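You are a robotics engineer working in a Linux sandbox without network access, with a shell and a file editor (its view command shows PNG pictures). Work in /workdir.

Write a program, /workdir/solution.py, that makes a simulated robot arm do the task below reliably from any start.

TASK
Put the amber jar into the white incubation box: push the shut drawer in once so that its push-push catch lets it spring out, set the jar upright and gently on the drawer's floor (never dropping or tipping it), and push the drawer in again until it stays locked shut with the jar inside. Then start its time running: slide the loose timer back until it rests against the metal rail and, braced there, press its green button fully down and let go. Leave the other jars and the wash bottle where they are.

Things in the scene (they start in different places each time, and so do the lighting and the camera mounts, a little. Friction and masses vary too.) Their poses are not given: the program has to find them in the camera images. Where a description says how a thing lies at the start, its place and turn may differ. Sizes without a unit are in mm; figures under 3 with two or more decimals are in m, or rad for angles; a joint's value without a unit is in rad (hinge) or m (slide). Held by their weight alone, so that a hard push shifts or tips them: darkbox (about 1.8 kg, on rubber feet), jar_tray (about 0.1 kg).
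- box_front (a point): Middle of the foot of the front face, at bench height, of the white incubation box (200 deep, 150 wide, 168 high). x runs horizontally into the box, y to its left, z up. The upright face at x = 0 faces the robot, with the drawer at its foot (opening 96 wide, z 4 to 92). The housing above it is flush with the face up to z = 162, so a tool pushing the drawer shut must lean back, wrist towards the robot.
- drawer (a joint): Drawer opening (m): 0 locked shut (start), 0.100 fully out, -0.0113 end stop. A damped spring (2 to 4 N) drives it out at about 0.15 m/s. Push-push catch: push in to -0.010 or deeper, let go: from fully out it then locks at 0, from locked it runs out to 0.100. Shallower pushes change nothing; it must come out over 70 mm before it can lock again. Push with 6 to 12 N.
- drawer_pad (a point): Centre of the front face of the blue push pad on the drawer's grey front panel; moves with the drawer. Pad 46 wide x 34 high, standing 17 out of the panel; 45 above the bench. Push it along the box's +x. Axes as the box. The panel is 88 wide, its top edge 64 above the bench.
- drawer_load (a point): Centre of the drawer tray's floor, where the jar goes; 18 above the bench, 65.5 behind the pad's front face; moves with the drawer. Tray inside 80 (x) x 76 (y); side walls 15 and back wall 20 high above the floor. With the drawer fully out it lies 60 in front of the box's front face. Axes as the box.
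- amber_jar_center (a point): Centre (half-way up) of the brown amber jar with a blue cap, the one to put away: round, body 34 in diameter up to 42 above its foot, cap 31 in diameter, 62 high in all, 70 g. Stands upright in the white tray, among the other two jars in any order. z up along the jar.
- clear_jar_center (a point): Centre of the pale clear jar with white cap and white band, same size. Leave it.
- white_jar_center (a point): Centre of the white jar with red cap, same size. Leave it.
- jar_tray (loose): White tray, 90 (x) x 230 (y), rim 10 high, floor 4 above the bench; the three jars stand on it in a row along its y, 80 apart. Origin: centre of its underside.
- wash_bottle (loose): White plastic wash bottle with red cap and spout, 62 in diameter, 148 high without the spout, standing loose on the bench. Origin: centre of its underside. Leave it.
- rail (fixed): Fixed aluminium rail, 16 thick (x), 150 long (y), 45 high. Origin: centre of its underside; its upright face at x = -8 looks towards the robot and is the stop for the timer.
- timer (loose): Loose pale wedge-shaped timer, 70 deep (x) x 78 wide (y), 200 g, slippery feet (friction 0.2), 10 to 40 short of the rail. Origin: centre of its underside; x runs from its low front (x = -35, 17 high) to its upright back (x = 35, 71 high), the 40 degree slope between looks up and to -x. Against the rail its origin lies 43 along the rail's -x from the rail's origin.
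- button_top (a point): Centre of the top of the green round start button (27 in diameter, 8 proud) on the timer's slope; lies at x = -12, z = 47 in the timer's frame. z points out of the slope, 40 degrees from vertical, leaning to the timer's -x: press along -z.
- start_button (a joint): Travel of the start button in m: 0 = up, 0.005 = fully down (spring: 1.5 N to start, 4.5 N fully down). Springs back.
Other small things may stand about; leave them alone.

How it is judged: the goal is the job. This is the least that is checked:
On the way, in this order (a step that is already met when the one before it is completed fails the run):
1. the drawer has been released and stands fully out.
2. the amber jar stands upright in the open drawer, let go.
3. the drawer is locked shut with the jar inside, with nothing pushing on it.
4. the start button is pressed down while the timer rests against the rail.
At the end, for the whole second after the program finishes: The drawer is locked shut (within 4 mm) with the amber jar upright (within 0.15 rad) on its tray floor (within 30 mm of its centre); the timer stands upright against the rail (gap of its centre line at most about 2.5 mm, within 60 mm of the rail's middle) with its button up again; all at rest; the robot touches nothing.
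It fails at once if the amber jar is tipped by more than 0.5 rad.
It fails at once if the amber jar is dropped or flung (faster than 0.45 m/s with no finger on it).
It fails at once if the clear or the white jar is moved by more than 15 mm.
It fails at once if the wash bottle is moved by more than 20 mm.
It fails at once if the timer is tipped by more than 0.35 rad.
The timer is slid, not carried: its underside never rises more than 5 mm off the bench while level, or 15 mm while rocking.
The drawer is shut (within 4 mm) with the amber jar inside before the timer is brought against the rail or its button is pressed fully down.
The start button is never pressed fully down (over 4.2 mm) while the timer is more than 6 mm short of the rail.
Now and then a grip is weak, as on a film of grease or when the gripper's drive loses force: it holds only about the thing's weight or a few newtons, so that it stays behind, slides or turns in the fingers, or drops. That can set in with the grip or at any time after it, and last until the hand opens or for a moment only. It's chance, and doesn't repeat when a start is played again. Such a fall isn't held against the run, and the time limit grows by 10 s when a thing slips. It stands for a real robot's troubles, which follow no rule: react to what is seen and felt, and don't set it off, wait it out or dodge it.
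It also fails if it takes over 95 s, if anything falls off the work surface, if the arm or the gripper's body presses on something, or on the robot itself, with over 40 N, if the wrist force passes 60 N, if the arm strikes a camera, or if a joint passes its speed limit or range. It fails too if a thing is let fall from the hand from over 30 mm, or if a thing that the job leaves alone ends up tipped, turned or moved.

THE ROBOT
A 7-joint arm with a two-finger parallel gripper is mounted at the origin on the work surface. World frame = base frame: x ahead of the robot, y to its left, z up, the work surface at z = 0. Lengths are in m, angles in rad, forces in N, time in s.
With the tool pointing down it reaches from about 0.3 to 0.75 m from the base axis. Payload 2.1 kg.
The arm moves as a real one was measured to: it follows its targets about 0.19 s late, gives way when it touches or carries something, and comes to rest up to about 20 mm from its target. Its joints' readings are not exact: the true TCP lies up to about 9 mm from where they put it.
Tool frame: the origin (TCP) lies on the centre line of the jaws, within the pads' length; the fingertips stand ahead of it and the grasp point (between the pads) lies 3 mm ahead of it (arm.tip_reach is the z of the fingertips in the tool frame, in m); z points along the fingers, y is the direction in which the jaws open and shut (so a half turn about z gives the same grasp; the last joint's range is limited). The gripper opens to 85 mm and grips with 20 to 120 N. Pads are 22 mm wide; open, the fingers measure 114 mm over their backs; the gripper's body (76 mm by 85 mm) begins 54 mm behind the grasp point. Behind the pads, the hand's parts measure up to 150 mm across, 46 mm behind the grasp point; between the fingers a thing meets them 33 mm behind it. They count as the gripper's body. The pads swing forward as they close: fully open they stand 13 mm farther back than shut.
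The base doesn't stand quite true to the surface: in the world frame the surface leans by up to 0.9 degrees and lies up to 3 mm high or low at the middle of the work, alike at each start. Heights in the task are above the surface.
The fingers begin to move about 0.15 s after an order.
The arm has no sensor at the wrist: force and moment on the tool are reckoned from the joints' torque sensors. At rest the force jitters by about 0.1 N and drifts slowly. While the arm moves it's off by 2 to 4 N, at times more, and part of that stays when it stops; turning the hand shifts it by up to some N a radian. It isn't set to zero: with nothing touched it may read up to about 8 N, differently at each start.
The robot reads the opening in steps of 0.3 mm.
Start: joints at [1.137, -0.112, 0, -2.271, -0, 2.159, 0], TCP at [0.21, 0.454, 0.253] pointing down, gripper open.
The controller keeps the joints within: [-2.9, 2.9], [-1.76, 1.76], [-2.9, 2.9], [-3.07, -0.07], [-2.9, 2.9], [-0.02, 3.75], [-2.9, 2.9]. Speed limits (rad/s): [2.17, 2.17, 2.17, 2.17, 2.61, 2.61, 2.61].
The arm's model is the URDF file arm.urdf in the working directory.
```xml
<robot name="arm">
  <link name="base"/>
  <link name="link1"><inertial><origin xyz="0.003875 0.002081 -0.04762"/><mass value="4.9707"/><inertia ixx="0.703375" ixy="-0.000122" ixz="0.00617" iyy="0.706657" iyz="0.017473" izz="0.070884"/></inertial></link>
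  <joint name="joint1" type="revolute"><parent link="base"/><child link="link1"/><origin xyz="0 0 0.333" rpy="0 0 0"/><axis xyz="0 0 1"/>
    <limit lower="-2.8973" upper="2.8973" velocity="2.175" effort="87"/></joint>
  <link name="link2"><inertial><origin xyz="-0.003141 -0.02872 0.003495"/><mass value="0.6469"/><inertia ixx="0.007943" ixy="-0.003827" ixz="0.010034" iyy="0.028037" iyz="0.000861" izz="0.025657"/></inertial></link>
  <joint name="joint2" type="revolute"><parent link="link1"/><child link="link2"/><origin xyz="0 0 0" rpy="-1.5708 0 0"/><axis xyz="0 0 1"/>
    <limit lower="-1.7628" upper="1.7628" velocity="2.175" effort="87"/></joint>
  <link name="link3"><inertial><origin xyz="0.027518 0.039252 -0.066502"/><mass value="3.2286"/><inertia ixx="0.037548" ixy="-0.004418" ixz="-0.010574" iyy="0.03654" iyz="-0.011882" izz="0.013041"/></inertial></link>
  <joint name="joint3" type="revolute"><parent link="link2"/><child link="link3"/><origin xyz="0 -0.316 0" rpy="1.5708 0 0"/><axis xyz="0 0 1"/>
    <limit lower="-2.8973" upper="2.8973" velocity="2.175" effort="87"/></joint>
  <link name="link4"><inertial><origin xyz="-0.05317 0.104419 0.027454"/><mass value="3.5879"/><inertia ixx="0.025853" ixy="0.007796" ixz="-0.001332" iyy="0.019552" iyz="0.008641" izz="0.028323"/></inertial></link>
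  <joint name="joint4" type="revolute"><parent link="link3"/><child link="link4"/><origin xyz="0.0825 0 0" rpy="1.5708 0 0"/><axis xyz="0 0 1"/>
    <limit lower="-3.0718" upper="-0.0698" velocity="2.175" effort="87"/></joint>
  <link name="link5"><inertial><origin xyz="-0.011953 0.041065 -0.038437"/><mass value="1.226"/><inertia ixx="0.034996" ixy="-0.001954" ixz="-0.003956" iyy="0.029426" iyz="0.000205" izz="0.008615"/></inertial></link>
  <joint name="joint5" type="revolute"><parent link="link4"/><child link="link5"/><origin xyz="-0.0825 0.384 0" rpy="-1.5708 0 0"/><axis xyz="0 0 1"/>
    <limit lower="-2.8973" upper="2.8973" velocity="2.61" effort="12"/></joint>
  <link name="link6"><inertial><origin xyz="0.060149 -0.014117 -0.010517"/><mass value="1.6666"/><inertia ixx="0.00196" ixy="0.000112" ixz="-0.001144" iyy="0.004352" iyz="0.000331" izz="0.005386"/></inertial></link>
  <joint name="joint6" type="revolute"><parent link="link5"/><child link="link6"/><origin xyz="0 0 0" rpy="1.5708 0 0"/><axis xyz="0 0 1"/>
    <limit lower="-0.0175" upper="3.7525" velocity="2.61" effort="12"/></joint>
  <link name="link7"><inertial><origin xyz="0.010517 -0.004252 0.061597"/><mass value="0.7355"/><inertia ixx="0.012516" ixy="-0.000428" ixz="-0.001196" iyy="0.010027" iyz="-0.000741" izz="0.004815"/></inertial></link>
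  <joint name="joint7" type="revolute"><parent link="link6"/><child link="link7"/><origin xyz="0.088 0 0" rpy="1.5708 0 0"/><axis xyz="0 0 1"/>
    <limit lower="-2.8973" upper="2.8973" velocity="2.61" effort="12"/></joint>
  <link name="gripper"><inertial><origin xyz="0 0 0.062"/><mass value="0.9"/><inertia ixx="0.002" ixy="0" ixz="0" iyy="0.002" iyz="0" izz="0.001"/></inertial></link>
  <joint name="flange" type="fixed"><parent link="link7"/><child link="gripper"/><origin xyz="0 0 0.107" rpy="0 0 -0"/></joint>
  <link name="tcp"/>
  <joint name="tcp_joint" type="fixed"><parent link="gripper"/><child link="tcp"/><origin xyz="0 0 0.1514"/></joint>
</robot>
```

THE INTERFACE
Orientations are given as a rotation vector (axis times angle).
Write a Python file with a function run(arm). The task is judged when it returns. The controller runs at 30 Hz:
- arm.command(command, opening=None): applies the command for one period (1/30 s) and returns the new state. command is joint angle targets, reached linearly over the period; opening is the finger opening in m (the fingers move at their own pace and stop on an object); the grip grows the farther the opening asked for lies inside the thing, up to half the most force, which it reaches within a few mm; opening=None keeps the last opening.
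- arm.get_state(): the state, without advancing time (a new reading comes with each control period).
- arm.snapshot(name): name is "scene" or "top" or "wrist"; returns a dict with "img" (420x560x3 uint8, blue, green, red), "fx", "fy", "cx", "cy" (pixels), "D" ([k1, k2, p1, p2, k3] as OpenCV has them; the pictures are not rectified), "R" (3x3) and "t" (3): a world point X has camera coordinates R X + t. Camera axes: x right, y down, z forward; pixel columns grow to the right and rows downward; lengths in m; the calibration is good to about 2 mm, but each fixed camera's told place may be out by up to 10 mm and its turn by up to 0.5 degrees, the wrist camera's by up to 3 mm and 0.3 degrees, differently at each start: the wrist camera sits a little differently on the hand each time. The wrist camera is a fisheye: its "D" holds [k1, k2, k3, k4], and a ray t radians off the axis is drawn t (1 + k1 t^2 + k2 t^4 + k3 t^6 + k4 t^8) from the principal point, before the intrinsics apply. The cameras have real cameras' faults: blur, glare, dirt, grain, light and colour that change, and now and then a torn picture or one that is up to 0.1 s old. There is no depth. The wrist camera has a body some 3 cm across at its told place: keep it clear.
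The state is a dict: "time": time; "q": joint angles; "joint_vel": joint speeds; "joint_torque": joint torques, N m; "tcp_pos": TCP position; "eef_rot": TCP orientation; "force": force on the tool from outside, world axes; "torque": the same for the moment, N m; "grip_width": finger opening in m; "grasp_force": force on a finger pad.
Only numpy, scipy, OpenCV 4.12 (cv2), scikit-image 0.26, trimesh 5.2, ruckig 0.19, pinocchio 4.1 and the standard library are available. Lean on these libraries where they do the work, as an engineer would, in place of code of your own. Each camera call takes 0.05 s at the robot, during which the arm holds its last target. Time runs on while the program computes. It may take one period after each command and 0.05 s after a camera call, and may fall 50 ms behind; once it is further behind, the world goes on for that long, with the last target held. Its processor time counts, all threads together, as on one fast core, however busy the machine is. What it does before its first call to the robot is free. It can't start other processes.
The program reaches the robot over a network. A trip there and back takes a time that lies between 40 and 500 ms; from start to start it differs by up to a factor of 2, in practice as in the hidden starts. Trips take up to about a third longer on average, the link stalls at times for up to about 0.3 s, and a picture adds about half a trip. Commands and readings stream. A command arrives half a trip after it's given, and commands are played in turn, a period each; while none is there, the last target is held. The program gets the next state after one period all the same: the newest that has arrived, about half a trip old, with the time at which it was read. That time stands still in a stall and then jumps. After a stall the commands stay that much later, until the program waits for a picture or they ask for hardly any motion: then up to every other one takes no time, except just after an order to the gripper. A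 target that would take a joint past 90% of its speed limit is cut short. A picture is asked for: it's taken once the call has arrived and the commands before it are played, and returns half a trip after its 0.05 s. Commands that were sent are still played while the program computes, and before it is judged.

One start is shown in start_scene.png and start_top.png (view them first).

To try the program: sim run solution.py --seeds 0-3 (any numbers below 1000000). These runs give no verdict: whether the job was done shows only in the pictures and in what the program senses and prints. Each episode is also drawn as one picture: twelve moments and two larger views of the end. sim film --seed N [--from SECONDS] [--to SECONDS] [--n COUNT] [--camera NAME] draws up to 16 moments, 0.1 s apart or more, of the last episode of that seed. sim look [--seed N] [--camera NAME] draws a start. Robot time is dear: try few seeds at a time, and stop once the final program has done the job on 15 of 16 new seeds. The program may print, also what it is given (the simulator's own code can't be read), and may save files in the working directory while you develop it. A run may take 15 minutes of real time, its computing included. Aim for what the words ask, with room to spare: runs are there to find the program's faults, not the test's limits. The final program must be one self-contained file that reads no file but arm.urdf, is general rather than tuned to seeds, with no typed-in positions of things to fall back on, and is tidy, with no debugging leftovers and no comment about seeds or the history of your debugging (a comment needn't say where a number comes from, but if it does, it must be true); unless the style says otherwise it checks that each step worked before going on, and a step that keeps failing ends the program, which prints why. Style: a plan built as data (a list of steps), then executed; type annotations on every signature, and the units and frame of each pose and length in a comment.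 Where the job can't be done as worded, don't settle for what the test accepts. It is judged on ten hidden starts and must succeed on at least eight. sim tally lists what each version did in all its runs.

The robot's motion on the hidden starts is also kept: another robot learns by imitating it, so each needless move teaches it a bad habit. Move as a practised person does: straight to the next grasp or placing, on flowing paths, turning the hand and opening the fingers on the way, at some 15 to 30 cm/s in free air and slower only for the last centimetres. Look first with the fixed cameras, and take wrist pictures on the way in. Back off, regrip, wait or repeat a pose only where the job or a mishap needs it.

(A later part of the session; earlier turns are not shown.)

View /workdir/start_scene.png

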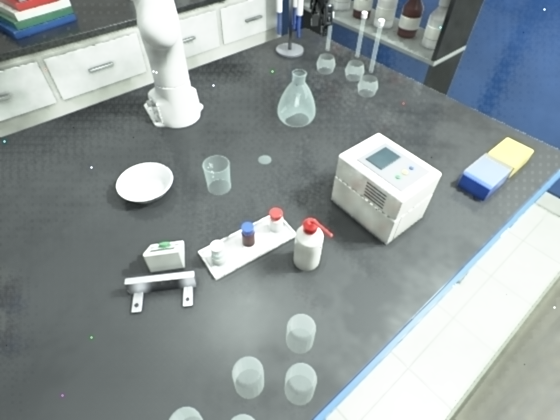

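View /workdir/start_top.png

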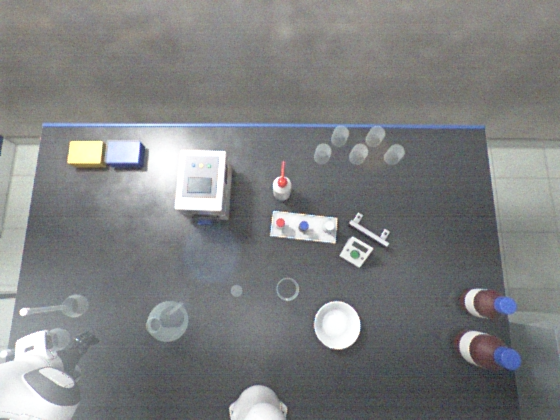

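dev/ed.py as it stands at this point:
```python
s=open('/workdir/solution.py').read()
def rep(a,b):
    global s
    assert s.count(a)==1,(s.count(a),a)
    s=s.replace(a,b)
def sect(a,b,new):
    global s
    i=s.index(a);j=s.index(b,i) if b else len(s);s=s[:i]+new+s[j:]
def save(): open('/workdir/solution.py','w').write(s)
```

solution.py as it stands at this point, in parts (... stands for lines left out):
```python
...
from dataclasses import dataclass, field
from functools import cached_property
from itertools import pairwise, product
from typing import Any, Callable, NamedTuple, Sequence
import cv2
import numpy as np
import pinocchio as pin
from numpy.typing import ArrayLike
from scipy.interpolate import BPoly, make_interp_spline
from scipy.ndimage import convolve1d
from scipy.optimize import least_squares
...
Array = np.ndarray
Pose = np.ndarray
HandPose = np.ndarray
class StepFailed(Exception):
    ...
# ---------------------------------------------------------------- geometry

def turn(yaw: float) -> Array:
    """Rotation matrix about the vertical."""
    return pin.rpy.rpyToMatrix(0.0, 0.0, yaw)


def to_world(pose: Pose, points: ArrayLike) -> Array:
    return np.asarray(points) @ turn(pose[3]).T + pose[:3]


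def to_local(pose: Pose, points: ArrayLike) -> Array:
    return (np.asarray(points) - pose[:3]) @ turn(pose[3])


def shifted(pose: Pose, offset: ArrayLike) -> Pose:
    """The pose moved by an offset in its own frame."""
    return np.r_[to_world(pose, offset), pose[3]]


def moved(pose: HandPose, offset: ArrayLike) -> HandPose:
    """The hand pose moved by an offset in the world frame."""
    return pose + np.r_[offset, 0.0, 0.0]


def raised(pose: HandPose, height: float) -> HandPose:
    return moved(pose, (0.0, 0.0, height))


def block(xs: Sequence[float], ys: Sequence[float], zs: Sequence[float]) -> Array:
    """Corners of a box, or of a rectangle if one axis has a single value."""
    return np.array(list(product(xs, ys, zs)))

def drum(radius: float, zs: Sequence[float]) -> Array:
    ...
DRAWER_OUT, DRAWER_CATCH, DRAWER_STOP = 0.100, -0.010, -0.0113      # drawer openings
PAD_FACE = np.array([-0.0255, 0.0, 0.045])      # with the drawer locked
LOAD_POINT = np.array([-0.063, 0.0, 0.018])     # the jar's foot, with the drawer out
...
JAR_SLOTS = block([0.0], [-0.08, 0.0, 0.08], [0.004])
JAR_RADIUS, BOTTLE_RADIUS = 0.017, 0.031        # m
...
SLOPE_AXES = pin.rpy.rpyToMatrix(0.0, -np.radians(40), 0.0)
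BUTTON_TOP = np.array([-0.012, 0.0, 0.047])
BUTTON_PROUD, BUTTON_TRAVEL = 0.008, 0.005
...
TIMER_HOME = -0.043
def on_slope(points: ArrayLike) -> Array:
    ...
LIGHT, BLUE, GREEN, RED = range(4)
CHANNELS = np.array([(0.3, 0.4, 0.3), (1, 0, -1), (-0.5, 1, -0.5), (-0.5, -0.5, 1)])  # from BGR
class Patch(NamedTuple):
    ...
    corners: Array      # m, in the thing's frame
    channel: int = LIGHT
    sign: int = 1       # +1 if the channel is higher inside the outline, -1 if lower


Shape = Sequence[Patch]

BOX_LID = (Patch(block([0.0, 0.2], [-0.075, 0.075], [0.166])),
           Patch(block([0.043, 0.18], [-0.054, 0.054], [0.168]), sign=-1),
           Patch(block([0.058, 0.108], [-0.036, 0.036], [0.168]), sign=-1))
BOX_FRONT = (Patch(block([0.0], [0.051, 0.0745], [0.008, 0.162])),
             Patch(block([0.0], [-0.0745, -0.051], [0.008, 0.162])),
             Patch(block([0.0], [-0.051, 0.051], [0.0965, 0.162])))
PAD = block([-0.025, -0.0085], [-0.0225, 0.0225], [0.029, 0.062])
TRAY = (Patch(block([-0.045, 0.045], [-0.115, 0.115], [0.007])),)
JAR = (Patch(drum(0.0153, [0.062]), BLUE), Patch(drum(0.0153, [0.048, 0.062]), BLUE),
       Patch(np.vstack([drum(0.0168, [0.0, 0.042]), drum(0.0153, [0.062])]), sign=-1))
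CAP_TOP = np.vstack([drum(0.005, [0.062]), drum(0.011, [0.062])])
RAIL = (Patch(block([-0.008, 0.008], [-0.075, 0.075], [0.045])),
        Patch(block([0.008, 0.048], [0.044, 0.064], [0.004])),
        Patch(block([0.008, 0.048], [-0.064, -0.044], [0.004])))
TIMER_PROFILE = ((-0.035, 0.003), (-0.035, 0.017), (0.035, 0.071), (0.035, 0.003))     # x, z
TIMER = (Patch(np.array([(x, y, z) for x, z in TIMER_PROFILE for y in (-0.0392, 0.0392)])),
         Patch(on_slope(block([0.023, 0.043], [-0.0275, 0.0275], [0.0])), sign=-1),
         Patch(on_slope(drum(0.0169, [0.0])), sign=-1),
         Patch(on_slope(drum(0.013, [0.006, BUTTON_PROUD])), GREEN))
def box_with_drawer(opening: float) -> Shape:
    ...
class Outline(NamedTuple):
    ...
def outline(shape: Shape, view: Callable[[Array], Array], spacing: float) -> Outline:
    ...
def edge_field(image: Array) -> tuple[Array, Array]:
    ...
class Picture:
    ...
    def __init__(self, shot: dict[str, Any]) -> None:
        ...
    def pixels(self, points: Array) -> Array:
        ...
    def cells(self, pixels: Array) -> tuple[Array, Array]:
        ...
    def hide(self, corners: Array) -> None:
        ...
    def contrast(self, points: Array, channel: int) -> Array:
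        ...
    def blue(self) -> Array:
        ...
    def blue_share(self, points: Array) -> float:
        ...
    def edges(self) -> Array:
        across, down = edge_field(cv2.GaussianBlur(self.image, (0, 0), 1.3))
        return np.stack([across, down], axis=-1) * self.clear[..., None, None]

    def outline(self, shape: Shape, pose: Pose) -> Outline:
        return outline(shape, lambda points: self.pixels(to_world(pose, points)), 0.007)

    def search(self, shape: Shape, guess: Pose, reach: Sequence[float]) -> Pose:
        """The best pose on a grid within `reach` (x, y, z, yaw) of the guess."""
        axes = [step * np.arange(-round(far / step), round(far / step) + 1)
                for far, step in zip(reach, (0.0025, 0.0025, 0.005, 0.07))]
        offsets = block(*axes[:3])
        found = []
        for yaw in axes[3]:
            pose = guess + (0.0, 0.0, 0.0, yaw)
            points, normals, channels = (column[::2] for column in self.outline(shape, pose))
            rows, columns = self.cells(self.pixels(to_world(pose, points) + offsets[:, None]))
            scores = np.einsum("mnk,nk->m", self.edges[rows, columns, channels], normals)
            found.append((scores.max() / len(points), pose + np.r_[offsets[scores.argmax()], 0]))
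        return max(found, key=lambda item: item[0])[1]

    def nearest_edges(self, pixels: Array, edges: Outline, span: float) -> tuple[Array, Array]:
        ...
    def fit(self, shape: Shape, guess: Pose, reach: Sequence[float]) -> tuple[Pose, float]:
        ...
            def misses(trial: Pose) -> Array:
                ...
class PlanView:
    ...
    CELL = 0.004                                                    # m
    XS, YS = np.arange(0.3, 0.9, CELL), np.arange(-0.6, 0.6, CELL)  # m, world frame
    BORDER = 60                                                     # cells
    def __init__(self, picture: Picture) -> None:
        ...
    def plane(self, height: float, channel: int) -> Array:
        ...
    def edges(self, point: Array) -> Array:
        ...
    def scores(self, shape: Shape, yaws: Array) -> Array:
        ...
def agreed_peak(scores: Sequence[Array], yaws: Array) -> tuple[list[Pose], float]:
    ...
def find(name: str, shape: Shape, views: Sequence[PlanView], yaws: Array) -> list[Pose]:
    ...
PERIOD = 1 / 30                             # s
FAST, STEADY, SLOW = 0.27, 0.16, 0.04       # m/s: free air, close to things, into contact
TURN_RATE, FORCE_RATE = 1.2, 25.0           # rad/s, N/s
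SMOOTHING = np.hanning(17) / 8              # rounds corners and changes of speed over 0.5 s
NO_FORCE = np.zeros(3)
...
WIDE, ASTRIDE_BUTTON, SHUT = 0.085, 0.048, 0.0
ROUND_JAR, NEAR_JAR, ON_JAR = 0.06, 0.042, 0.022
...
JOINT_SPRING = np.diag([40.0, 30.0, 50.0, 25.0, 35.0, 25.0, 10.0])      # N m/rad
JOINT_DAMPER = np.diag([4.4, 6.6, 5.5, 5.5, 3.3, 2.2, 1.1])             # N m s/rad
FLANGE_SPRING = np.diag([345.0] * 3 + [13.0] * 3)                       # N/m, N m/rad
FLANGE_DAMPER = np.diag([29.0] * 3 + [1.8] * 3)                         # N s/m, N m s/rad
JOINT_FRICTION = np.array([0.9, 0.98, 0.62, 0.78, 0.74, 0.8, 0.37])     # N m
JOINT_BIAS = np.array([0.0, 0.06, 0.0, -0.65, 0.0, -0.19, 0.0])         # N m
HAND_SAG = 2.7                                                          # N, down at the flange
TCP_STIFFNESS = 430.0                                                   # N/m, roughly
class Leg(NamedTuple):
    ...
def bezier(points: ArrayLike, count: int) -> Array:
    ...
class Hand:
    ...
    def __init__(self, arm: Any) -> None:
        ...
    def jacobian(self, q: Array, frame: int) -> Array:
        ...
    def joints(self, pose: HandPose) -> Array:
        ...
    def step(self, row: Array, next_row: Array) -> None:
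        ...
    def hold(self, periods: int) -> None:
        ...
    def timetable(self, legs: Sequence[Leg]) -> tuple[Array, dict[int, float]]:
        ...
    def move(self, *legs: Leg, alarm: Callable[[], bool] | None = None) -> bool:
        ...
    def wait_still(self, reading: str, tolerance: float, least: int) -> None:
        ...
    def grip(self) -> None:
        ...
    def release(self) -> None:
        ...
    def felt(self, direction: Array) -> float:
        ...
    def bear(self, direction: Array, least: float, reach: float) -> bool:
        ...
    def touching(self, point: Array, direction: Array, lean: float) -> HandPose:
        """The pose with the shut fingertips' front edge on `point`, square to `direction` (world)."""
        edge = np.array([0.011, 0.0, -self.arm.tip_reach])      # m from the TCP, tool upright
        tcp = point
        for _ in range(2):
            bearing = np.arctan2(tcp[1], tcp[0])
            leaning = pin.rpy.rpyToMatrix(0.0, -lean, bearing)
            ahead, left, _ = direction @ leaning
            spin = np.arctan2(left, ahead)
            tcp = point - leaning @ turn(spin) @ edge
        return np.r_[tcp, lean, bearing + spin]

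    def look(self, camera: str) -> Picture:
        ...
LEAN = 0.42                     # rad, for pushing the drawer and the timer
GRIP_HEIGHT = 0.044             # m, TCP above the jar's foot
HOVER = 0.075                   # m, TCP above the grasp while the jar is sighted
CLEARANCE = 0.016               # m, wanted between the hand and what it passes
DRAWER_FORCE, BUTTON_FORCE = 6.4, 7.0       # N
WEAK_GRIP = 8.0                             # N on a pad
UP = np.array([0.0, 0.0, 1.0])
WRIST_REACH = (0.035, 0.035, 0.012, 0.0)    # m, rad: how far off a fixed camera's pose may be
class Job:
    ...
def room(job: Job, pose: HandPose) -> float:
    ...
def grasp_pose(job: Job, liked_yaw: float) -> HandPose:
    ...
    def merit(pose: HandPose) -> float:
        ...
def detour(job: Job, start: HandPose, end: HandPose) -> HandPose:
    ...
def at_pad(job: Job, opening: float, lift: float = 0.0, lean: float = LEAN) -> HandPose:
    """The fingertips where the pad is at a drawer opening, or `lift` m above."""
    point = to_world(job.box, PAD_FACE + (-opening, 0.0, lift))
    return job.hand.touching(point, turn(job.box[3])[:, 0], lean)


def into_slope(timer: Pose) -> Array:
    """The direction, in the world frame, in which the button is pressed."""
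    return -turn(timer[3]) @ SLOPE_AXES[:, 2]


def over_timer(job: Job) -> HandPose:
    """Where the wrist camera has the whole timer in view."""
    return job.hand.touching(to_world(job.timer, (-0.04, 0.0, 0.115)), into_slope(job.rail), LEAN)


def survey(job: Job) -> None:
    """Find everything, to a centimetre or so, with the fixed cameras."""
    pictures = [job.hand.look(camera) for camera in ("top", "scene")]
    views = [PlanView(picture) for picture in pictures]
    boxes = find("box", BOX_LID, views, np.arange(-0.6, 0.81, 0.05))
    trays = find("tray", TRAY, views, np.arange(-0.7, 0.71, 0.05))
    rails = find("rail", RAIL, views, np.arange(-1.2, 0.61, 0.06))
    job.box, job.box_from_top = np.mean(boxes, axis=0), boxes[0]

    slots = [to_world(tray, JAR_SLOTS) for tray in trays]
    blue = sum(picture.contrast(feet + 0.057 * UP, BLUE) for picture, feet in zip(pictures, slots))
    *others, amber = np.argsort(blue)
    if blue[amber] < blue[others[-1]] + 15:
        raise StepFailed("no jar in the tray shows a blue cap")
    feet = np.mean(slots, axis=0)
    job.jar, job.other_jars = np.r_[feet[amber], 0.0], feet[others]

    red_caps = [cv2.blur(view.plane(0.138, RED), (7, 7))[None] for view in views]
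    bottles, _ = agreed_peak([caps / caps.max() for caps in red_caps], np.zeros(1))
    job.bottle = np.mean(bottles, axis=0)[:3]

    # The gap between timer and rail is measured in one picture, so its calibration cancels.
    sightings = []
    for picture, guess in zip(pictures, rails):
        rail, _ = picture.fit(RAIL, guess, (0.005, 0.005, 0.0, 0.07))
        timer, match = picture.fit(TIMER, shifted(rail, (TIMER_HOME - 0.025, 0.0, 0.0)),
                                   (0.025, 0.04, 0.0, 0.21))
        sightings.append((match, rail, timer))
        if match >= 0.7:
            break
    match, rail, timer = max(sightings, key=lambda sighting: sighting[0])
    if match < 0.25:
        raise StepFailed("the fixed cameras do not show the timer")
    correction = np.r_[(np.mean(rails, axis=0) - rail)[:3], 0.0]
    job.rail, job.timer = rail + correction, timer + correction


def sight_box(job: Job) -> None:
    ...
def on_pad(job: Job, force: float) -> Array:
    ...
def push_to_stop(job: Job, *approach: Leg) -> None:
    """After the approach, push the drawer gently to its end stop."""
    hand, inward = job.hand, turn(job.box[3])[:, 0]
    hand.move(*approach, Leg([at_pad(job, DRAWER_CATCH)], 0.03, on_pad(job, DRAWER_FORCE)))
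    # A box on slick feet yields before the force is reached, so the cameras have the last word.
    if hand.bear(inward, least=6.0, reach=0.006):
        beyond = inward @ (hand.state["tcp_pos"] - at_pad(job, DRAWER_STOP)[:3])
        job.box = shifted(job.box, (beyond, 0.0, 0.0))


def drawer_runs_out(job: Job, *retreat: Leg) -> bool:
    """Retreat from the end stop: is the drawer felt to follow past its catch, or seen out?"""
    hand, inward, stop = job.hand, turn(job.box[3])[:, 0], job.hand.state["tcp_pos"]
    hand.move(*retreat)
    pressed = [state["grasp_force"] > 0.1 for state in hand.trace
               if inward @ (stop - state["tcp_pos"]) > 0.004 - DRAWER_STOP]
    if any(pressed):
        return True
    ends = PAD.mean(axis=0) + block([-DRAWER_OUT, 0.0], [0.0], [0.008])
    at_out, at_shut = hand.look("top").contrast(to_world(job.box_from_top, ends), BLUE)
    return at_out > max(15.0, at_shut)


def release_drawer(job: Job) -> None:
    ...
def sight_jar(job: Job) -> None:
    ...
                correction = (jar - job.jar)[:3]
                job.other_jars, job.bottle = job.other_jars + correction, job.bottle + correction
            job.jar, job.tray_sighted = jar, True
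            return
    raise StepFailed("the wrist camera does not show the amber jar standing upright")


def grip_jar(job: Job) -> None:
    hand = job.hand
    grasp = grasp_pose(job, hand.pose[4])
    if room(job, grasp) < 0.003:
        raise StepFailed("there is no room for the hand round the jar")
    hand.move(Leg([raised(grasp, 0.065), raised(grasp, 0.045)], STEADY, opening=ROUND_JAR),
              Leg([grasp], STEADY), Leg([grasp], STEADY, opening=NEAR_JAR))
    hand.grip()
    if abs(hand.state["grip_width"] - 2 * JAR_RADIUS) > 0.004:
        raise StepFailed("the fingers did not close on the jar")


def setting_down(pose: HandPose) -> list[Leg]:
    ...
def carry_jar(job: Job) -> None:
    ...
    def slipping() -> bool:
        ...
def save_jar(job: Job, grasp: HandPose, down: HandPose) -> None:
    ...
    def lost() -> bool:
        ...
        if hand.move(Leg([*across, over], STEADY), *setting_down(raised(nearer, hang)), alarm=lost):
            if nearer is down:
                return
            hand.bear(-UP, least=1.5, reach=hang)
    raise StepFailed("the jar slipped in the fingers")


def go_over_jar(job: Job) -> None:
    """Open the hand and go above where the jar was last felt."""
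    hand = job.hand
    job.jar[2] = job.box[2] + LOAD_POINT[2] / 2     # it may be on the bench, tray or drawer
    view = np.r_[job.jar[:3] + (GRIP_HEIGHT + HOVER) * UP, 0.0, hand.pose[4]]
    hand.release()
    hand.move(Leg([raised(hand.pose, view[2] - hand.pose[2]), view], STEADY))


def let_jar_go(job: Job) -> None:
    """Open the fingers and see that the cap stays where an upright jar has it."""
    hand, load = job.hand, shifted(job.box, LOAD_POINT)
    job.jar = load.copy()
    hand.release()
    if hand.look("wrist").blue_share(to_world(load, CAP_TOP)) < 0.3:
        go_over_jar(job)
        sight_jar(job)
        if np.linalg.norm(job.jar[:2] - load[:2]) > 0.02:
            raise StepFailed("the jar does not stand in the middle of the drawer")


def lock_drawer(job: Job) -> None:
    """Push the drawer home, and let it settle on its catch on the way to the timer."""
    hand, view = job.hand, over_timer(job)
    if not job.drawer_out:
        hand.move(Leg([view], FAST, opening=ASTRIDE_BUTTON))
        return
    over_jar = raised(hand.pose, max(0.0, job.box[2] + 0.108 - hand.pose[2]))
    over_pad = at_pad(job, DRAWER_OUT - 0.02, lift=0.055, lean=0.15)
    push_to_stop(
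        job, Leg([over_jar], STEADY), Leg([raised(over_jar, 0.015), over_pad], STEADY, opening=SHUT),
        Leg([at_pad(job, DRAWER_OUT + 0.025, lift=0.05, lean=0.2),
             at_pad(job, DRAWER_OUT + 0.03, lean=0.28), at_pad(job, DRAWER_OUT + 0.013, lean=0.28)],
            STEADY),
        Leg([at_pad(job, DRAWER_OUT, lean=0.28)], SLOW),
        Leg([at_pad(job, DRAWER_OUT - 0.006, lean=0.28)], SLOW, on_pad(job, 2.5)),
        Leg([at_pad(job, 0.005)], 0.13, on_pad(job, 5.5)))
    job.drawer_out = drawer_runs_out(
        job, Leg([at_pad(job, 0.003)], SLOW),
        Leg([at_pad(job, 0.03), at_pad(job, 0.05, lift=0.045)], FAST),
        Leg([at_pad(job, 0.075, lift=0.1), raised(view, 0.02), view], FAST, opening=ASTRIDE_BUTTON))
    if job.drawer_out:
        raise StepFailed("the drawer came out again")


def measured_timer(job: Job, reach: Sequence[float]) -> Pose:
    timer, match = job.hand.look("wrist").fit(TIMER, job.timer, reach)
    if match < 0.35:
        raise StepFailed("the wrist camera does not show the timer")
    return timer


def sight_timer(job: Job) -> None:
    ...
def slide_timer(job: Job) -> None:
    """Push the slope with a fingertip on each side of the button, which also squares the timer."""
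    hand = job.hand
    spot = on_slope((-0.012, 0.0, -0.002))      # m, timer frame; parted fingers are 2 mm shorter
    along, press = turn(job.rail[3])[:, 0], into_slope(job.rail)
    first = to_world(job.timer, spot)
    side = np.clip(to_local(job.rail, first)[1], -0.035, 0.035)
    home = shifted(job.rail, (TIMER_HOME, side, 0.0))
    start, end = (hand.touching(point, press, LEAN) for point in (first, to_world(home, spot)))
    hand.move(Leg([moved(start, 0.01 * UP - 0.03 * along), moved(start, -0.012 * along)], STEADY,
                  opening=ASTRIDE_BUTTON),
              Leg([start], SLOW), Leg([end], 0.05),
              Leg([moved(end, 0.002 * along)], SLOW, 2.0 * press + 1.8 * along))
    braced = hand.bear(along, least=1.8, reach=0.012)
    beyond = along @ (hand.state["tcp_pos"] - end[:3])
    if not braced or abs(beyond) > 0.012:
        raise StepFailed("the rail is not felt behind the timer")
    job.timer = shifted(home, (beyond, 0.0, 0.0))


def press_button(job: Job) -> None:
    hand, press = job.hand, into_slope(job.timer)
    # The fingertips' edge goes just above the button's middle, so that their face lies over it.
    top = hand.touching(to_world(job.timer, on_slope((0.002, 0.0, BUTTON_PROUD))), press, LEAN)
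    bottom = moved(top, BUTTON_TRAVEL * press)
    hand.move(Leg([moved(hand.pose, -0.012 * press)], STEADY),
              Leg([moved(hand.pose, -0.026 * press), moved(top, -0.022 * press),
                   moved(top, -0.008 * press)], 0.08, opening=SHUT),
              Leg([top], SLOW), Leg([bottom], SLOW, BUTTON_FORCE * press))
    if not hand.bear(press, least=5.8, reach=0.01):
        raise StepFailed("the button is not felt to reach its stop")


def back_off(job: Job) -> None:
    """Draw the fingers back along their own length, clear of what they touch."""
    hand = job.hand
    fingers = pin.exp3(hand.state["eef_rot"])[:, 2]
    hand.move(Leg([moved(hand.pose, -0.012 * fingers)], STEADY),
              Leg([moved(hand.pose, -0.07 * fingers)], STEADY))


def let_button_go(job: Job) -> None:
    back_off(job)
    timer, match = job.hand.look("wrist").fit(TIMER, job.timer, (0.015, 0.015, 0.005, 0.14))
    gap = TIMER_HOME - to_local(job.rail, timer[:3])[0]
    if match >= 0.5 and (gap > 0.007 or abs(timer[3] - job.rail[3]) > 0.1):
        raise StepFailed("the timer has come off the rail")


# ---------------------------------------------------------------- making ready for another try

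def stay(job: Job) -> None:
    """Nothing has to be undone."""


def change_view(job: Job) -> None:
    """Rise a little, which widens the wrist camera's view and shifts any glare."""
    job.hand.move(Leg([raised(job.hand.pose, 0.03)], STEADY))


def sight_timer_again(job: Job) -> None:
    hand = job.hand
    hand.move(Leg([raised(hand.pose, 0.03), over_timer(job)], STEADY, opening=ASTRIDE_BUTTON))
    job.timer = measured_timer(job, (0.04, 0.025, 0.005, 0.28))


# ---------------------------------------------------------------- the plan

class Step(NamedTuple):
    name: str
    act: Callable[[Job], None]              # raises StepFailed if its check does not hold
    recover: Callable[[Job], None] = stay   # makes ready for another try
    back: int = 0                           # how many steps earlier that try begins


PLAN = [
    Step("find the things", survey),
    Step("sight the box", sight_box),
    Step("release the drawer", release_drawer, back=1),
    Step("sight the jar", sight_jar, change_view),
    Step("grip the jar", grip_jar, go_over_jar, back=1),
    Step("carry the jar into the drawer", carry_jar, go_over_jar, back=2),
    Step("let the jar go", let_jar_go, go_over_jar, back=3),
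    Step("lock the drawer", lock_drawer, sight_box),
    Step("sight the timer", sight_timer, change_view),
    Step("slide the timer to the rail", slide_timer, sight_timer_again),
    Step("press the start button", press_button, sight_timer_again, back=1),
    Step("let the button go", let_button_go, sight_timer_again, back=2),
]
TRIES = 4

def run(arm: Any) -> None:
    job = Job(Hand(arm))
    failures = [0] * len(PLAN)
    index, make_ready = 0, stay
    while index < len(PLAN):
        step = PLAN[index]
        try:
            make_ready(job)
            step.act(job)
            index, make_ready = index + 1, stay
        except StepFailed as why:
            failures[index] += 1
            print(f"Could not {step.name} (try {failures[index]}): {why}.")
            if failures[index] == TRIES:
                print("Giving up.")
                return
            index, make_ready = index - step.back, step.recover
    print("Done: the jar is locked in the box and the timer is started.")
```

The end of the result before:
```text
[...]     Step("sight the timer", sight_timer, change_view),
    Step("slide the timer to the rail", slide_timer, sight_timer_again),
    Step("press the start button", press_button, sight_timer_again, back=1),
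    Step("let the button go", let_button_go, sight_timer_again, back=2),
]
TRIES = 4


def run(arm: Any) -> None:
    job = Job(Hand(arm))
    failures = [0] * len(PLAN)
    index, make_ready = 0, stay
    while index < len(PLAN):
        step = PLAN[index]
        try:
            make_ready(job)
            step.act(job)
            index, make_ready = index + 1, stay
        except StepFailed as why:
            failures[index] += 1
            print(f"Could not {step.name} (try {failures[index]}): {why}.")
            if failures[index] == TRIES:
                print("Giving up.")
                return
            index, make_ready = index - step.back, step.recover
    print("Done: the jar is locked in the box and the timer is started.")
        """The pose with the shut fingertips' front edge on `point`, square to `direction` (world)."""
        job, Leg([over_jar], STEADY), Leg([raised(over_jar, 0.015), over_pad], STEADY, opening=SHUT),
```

```bash
cd /workdir; cat > dev/t.py <<'E'
from ed import *
rep('0.01 * UP - 0.03 * along), moved(start, -0.012 * along)','0.01 * UP - 0.017 * along), moved(start, -0.011 * along)')
rep('job.box[2] + 0.108','job.box[2] + 0.112')
rep('# A box on slick feet yields before the force is reached, so the cameras have the last word.','# A box on slick feet yields below this force; what the drawer does next is the real check.')
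rep('''        go_over_jar(job)
        sight_jar(job)
        if np.linalg.norm(job.jar[:2] - load[:2]) > 0.02:
            raise StepFailed("the jar does not stand in the middle of the drawer")
''','''        raise StepFailed("the jar is not seen standing in the drawer")


def jar_is_loaded(job: Job) -> bool:
    """Whether the jar already stands free in the middle of the drawer, as it may after a slip."""
    off_centre = np.linalg.norm((to_local(job.box, job.jar[:3]) - LOAD_POINT)[:2])
    return job.hand.opening != ON_JAR and off_centre < 0.016
''')
rep('''    hand, load = job.hand, shifted(job.box, LOAD_POINT)
    job.jar = load.copy()
    hand.release()
    if hand.look("wrist").blue_share(to_world(load, CAP_TOP)) < 0.3:''','''    job.jar = shifted(job.box, LOAD_POINT)
    job.hand.release()
    if job.hand.look("wrist").blue_share(to_world(job.jar, CAP_TOP)) < 0.3:''')
import ed
i=ed.s.index('def go_over_jar');j=ed.s.index('def let_jar_go');g=ed.s[i:j];rep(g,'');rep('def sight_timer_again(job: Job) -> None:\n',g+'def sight_timer_again(job: Job) -> None:\n    """Rise from the timer and measure where it now stands."""\n')
sect('def back_off','    timer, match = job.hand.look("wrist").fit(TIMER, job.timer, (0.015','''def let_button_go(job: Job) -> None:
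    """Draw the fingers back along their own length, and see that the timer has stayed put."""
    hand = job.hand
    fingers = pin.exp3(hand.state["eef_rot"])[:, 2]
    hand.move(Leg([moved(hand.pose, -0.012 * fingers)], STEADY),
              Leg([moved(hand.pose, -0.07 * fingers)], STEADY))
''')
rep('job.hand.look("wrist").fit(TIMER, job.timer, (0.015','hand.look("wrist").fit(TIMER, job.timer, (0.015')
sect('class Step(Named','    Step("lock the drawer"','''class Step(NamedTuple):
    name: str
    act: Callable[[Job], None]                      # raises StepFailed if its check does not hold
    recover: Callable[[Job], None] = stay           # makes ready for another try
    back: int = 0                                   # how many steps earlier that try begins
    skip_if: Callable[[Job], bool] | None = None


PLAN = [
    Step("find the things", survey),
    Step("sight the box", sight_box),
    Step("release the drawer", release_drawer, back=1),
    Step("sight the jar", sight_jar, change_view),
    Step("grip the jar", grip_jar, go_over_jar, back=1, skip_if=jar_is_loaded),
    Step("carry the jar into the drawer", carry_jar, go_over_jar, back=2, skip_if=jar_is_loaded),
    Step("let the jar go", let_jar_go, go_over_jar, back=3, skip_if=jar_is_loaded),
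''')
rep('''            step.act(job)
''','''            if step.skip_if is None or not step.skip_if(job):
                step.act(job)
''')
rep('TRIES = 4\n','TRIES = 4       # failures of one step that end the program\n')
rep('''"""The pose with the shut fingertips' front edge on `point`, square to `direction` (world)."""''','''"""The shut fingertips' front edge on `point`, square to `direction` (world frame)."""''')
rep('''        job, Leg([over_jar], STEADY), Leg([raised(over_jar''','''        job, Leg([over_jar], STEADY),
        Leg([raised(over_jar''')
rep('''def grip_jar(job: Job) -> None:
''','''def grip_jar(job: Job) -> None:
    """Come straight down round the jar and close on its body."""
''')
rep('''def press_button(job: Job) -> None:
''','''def press_button(job: Job) -> None:
    """Shut the fingers on the way up to the button, and press until its stop is felt."""
''')
rep('''reach: Sequence[float]) -> Pose:
    timer,''','''reach: Sequence[float]) -> Pose:
    """The timer's pose by the wrist camera, within `reach` (x, y, z, yaw) of the last known."""
    timer,''')
rep('''def to_world(pose: Pose, points: ArrayLike) -> Array:
''','''def to_world(pose: Pose, points: ArrayLike) -> Array:
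    """Points (m) from the pose's own frame into the world frame."""
''')
rep('''def to_local(pose: Pose, points: ArrayLike) -> Array:
''','''def to_local(pose: Pose, points: ArrayLike) -> Array:
    """Points (m) from the world frame into the pose's own frame."""
''')
rep('''height: float) -> HandPose:
''','''height: float) -> HandPose:
    """The hand pose moved by `height` m along the world's z."""
''')
rep('an offset in its own','an offset (m) in its own');rep('an offset in the world','an offset (m) in the world')
rep('''BOX_LID = (''','''# What the cameras see of each thing: m, in that thing's own frame (the jar's origin is its foot).
BOX_LID = (''')
rep('''    boxes = find("box"''','''    # Each thing has a side that faces the robot, which bounds its yaw (rad, world frame).
    boxes = find("box"''')
rep('where the pad is at a drawer opening, or `lift` m above."""','where the pad is at a drawer opening (m, box\'s -x), or `lift` m above."""')
rep('''def over_timer(job: Job) -> HandPose:
    """Where the wrist camera has the whole timer in view."""
    return job.hand.touching(to_world(job.timer, (-0.04, 0.0, 0.115)),''','''def over_timer(job: Job) -> HandPose:
    """Where the wrist camera has the whole timer in view."""
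    fingertips = (-0.04, 0.0, 0.115)    # m, timer frame
    return job.hand.touching(to_world(job.timer, fingertips),''')
rep('''    ends = PAD.mean(axis=0) + block([-DRAWER_OUT, 0.0], [0.0], [0.008])
''','''    ends = PAD.mean(axis=0) + block([-DRAWER_OUT, 0.0], [0.0], [0.008])     # m, box frame
''')
rep('''-0.035, 0.035)
''','''-0.035, 0.035)     # m, rail frame
''')
rep('''    gap = TIMER_HOME - to_local(job.rail, timer[:3])[0]
''','''    gap = TIMER_HOME - to_local(job.rail, timer[:3])[0]     # m, along the rail's x
''')
save()
E
python3 dev/t.py; awk 'length>100' solution.py; OMP_NUM_THREADS=1 python3 dev/geo.py 4; sed -n '1,/^# -* the job/p' solution.py | sed -n '300,540p'; sim run solution.py --seeds 1000-1003
```

```text
{('release the d', 'box'): 14, ('grip the jar', 'jars'): 17, ('grip the jar', 'timer'): 23, ('grip the jar', 'beaker'): 43, ('carry the jar', 'box'): 24, ('carry the jar', 'jars'): 23, ('carry the jar', 'panel'): 17, ('carry the jar', 'timer'): 24, ('carry the jar', 'beaker'): 43, ('let the jar g', 'box'): 24, ('lock the draw', 'box'): 16, ('lock the draw', 'flask'): 30, ('lock the draw', 'beaker'): 40, ('slide the tim', 'jars'): 16, ('slide the tim', 'beaker'): 34, ('slide the tim', 'bowl'): 9, ('press the sta', 'jars'): 22, ('press the sta', 'beaker'): 45, ('press the sta', 'bowl'): 46, ('let the butto', 'beaker'): 58}
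[-0.7311 -0.3626 -0.0155 -2.9199 -0.0098  2.1637 -0.8644] [ 1.1299  0.6917  0.0167 -1.6359  0.0056  3.4244  0.6749] [0.6119 1.1697 0.1576 1.2702 0.1014 1.3175 0.939 ]
        column, row = (self.BORDER + round(value / self.CELL) for value in point[:2])
        return self.fields[height][:, row:row + len(self.YS), column:column + len(self.XS)]

    def scores(self, shape: Shape, yaws: Array) -> Array:
        """How well the shape's edges match, from -1 to 1, for each yaw and cell."""
        points, normals, _ = outline(shape, lambda corners: corners[:, :2], 0.024)
        scores = np.zeros((len(yaws), len(self.YS), len(self.XS)), np.float32)
        for score, yaw in zip(scores, yaws):
            for point, normal in zip(points @ turn(yaw).T, normals @ turn(yaw)[:2, :2].T):
                for gradient, weight in zip(self.edges(point), normal):
                    cv2.scaleAdd(gradient, weight / len(points), score, score)
        return scores


def agreed_peak(scores: Sequence[Array], yaws: Array) -> tuple[list[Pose], float]:
    """Each view's best pose at the place where all views score well, and their mean score."""
    slack = 5       # cells by which a camera's calibration may shift a thing
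    kernel = np.ones((2 * slack + 1,) * 2)
    total = sum(np.array([cv2.dilate(layer, kernel) for layer in score]) for score in scores)
    centre = np.array(np.unravel_index(total.argmax(), total.shape))
    low, high = np.maximum(centre - (1, slack, slack), 0), centre + (2, slack + 1, slack + 1)
    poses = []
    for score in scores:
        window = score[tuple(map(slice, low, high))]
        layer, row, column = low + np.unravel_index(window.argmax(), window.shape)
        poses.append(np.array([PlanView.XS[column], PlanView.YS[row], 0.0, yaws[layer]]))
    return poses, total.max() / len(scores)


def find(name: str, shape: Shape, views: Sequence[PlanView], yaws: Array) -> list[Pose]:
    """The pose of a thing on the bench as each fixed camera sees it."""
    poses, score = agreed_peak([view.scores(shape, yaws) for view in views], yaws)
    if score < 0.5:
        raise StepFailed(f"the fixed cameras do not show the {name}")
    return poses


# ---------------------------------------------------------------- motion

PERIOD = 1 / 30                             # s
FAST, STEADY, SLOW = 0.27, 0.16, 0.04       # m/s: free air, close to things, into contact
TURN_RATE, FORCE_RATE = 1.2, 25.0           # rad/s, N/s
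SMOOTHING = np.hanning(17) / 8              # rounds corners and changes of speed over 0.5 s
NO_FORCE = np.zeros(3)
# Finger openings, m.
WIDE, ASTRIDE_BUTTON, SHUT = 0.085, 0.048, 0.0
ROUND_JAR, NEAR_JAR, ON_JAR = 0.06, 0.042, 0.022

# The arm follows its targets like springs and dampers at the joints and at the flange.
JOINT_SPRING = np.diag([40.0, 30.0, 50.0, 25.0, 35.0, 25.0, 10.0])      # N m/rad
JOINT_DAMPER = np.diag([4.4, 6.6, 5.5, 5.5, 3.3, 2.2, 1.1])             # N m s/rad
FLANGE_SPRING = np.diag([345.0] * 3 + [13.0] * 3)                       # N/m, N m/rad
FLANGE_DAMPER = np.diag([29.0] * 3 + [1.8] * 3)                         # N s/m, N m s/rad
JOINT_FRICTION = np.array([0.9, 0.98, 0.62, 0.78, 0.74, 0.8, 0.37])     # N m
JOINT_BIAS = np.array([0.0, 0.06, 0.0, -0.65, 0.0, -0.19, 0.0])         # N m
HAND_SAG = 2.7                                                          # N, down at the flange
TCP_STIFFNESS = 430.0                                                   # N/m, roughly


class Leg(NamedTuple):
    """One stretch of a move: a Bezier curve on from where the last one ended."""
    poses: Sequence[HandPose]       # control points; the last is the end
    speed: float                    # m/s
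    force: Array = NO_FORCE         # N, world axes: what the tool exerts by the end
    opening: float | None = None    # m, ordered as the leg begins


def bezier(points: ArrayLike, count: int) -> Array:
    return BPoly(np.asarray(points)[:, None], [0, 1])(np.linspace(0, 1, count))


class Hand:
    """Moves the gripper along smooth paths, making up for the arm's give and friction."""

    def __init__(self, arm: Any) -> None:
        self.model = pin.buildModelFromUrdf("arm.urdf")
        self.data = self.model.createData()
        self.tcp, self.flange = self.model.getFrameId("tcp"), self.model.getFrameId("gripper")
        self.arm = arm
        self.state = arm.get_state()
        self.target = self.q = q = np.array(self.state["q"])
        self.pose: HandPose = np.r_[self.state["tcp_pos"], q[5] - q[1] + q[3], q[0] - q[6]]
        self.force = NO_FORCE                       # N, world axes, meant to be exerted
        self.force_zero = self.state["force"]       # N, world axes, read in free air
        self.sliding = np.zeros(7)                  # the way each joint last moved, -1 to 1
        self.opening: float | None = None           # m
        self.trace: list[dict[str, Any]] = []       # the states read during the last move

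    def jacobian(self, q: Array, frame: int) -> Array:
        return pin.computeFrameJacobian(self.model, self.data, q, frame, pin.LOCAL_WORLD_ALIGNED)

    def joints(self, pose: HandPose) -> Array:
        """Joint angles for a hand pose close to the present one."""
        q = self.q.copy()
        q[0] = np.arctan2(pose[1], pose[0])
        q[[2, 4, 5, 6]] = 0.0, 0.0, q[1] - q[3] + pose[3], q[0] - pose[4]
        same_lean = np.array([(0, 1, 0, 0, 0, 1, 0), (0, 0, 0, 1, 0, -1, 0)]).T
        for _ in range(3):
            pin.framesForwardKinematics(self.model, self.data, q)
            miss = pose[:3] - self.data.oMf[self.tcp].translation
            q += same_lean @ np.linalg.lstsq(self.jacobian(q, self.tcp)[:3] @ same_lean, miss)[0]
        return q

    def step(self, row: Array, next_row: Array) -> None:
        """Send the target that takes the arm through one row of a timetable."""
        pose, force = row[:5], row[5:]
        q, after = self.joints(pose), self.joints(next_row[:5])
        speed = (after - self.q) / (2 * PERIOD)
        acceleration = (after - 2 * q + self.q) / PERIOD ** 2
        self.sliding = np.clip(self.sliding + np.clip((after - q) / 0.001, -0.6, 0.6), -1, 1)
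        flange = self.jacobian(q, self.flange)
        torque = (pin.rnea(self.model, self.data, q, speed, acceleration)
                  - pin.computeGeneralizedGravity(self.model, self.data, q)
                  + (JOINT_DAMPER + flange.T @ FLANGE_DAMPER @ flange) @ speed
                  + JOINT_FRICTION * self.sliding + JOINT_BIAS + HAND_SAG * flange[2]
                  + self.jacobian(q, self.tcp)[:3].T @ force)
        target = q + np.linalg.solve(JOINT_SPRING + flange.T @ FLANGE_SPRING @ flange, torque)
        self.target = np.clip(target, self.model.lowerPositionLimit + 0.02,
                              self.model.upperPositionLimit - 0.02)
        self.q, self.pose, self.force = q, pose, force
        self.hold(1)

    def hold(self, periods: int) -> None:
        for _ in range(periods):
            self.state = self.arm.command(self.target, self.opening)

    def timetable(self, legs: Sequence[Leg]) -> tuple[Array, dict[int, float]]:
        """A row (HandPose, force) for each period of a move, and the gripper's orders by period."""
        rows, orders = np.r_[self.pose, self.force][None], {}
        half = len(SMOOTHING) // 2
        for leg in legs:
            if leg.opening is not None:
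                orders[0 if len(rows) == 1 else len(rows) + half] = leg.opening
            curve = np.c_[bezier([rows[-1, :5], *leg.poses], 40),
                          np.linspace(rows[-1, 5:], leg.force, 40)]
            parts = np.split(np.diff(curve, axis=0), [3, 5], axis=1)
            spans = [np.linalg.norm(part, axis=1) / rate + 1e-6
                     for part, rate in zip(parts, (leg.speed, TURN_RATE, FORCE_RATE))]
            times = np.r_[0, np.cumsum(np.max(spans, axis=0))]
            ticks = np.linspace(0, times[-1], int(times[-1] / PERIOD) + 2)[1:]
            rows = np.vstack([rows, make_interp_spline(times, curve, k=1)(ticks)])
        rows = np.pad(rows, ((half - 2, half), (0, 0)), "edge")
        return convolve1d(rows, SMOOTHING, axis=0, mode="nearest"), orders

    def move(self, *legs: Leg, alarm: Callable[[], bool] | None = None) -> bool:
        """Flow through the legs; if the alarm goes off, brake on the path and return False."""
        path, orders = self.timetable(legs)
        self.trace, in_free_air = [], []
        for index, (row, next_row) in enumerate(pairwise(path)):
            if alarm is not None and alarm():
                slowing = index + np.cumsum(np.r_[0, np.linspace(0.9, 0, 6)])
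                along = make_interp_spline(np.arange(len(path)), path, k=1)
                for rows in pairwise(along(np.minimum(slowing, len(path) - 1))):
                    self.step(*rows)
                return False
            self.opening = orders.get(index, self.opening)
            self.step(row, next_row)
            self.trace.append(self.state)
            if not self.force.any():
                in_free_air.append(self.state["force"])
        if len(in_free_air) >= 15:
            self.force_zero = np.median(in_free_air[-15:], axis=0)
        return True

    def wait_still(self, reading: str, tolerance: float, least: int) -> None:
        """Hold for `least` periods, and on until a reading of the state has stopped changing."""
        fresh: dict[float, Any] = {}
        for _ in range(60):
            self.hold(1)
            fresh[self.state["time"]] = self.state[reading]
            latest = list(fresh.values())[-4:]
            if len(fresh) >= least and np.ptp(latest, axis=0).max() < tolerance:
                return

    def grip(self) -> None:
        """Close the fingers the last of the way, gently, and wait for them to stop."""
        for opening in np.linspace(NEAR_JAR, ON_JAR, 9):
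            self.opening = opening
            self.hold(1)
        self.wait_still("grip_width", 0.0005, least=8)

    def release(self) -> None:
        """Take the weight off the held jar and open the fingers round it."""
        self.opening = ROUND_JAR
        easing = np.linspace(np.r_[self.pose, self.force], np.r_[self.pose, NO_FORCE], 4)
        for row in easing[1:]:
            self.step(row, row)
        self.hold(4)

    def felt(self, direction: Array) -> float:
        """The force (N) exerted along a direction in the world frame, by all means of telling."""
        by_joints = self.force_zero - self.state["force"]
        by_give = self.force + TCP_STIFFNESS * (self.pose[:3] - self.state["tcp_pos"])
        by_pads = [] if self.opening == ON_JAR else [2 * self.state["grasp_force"]]
        return float(np.median([direction @ by_joints, direction @ by_give, *by_pads]))

    def bear(self, direction: Array, least: float, reach: float) -> bool:
        """Go on along a world direction, at most `reach` m, until `least` N is felt at rest."""
        while True:
            self.wait_still("tcp_pos", 0.0006, least=5)
            felt = self.felt(direction)
            if felt >= least or reach < 0.002:
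                return felt >= least
            further = min(0.002 + max(direction @ self.force - felt, 0) / TCP_STIFFNESS, reach)
            reach -= further
            self.move(Leg([moved(self.pose, further * direction)], SLOW, self.force))

    def touching(self, point: Array, direction: Array, lean: float) -> HandPose:
        """The shut fingertips' front edge on `point`, square to `direction` (world frame)."""
        edge = np.array([0.011, 0.0, -self.arm.tip_reach])      # m from the TCP, tool upright
        tcp = point
        for _ in range(2):
            bearing = np.arctan2(tcp[1], tcp[0])
            leaning = pin.rpy.rpyToMatrix(0.0, -lean, bearing)
            ahead, left, _ = direction @ leaning
            spin = np.arctan2(left, ahead)
            tcp = point - leaning @ turn(spin) @ edge
        return np.r_[tcp, lean, bearing + spin]

    def look(self, camera: str) -> Picture:
        """Take a picture; in a wrist picture the gripper's own parts are masked."""
        self.hold(1)
        shot = self.arm.snapshot(camera)
        self.state = self.arm.get_state()
        picture = Picture(shot)
        if camera == "wrist":
            jaw = self.state["grip_width"] / 2 - 0.002
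            parts = (block([-0.013, 0.013], [jaw, jaw + 0.02], [-0.025, 0.018]),   # m, tool frame
                     np.vstack([block([-0.014, 0.014], [jaw, 0.075], [-0.025]),
                                block([-0.014, 0.014], [0.008, 0.075], [-0.07])]),
                     block([-0.014, 0.014], [-0.075, 0.075], [-0.08, -0.051]))
            axes = pin.exp3(self.state["eef_rot"])
            for part, side in product(parts, (1, -1)):
                picture.hide(part * (1, side, 1) @ axes.T + self.state["tcp_pos"])
        return picture


# ---------------------------------------------------------------- the job
seed 1000: ran (28.59 s, 0.45 s of it while the program computed)
  peaks (forces smoothed over 0.04 s; joint_speed as a share of its limit): {'wrist_N': 13.01, 'joint_speed': 0.41}
  printed:
    Done: the jar is locked in the box and the timer is started.
seed 1001: ran (27.18 s, 0.4 s of it while the program computed)
  peaks (forces smoothed over 0.04 s; joint_speed as a share of its limit): {'wrist_N': 12.98, 'joint_speed': 0.45}
  printed:
    Done: the jar is locked in the box and the timer is started.
seed 1002: ran (30.56 s, 0.43 s of it while the program computed)
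  peaks (forces smoothed over 0.04 s; joint_speed as a share of its limit): {'wrist_N': 12.65, 'joint_speed': 0.45}
  printed:
    Could not let the jar go (try 1): the jar is not seen standing in the drawer.
    Done: the jar is locked in the box and the timer is started.
seed 1003: ran (27.35 s, 0.39 s of it while the program computed)
  peaks (forces smoothed over 0.04 s; joint_speed as a share of its limit): {'wrist_N': 13.17, 'joint_speed': 0.44}
  printed:
    Done: the jar is locked in the box and the timer is started.
seed 1000 drawn, picture: /workdir/pics/film_51_1000.png
seed 1001 drawn, picture: /workdir/pics/film_51_1001.png
seed 1002 drawn, picture: /workdir/pics/film_51_1002.png
seed 1003 drawn, picture: /workdir/pics/film_51_1003.png
4 run
```

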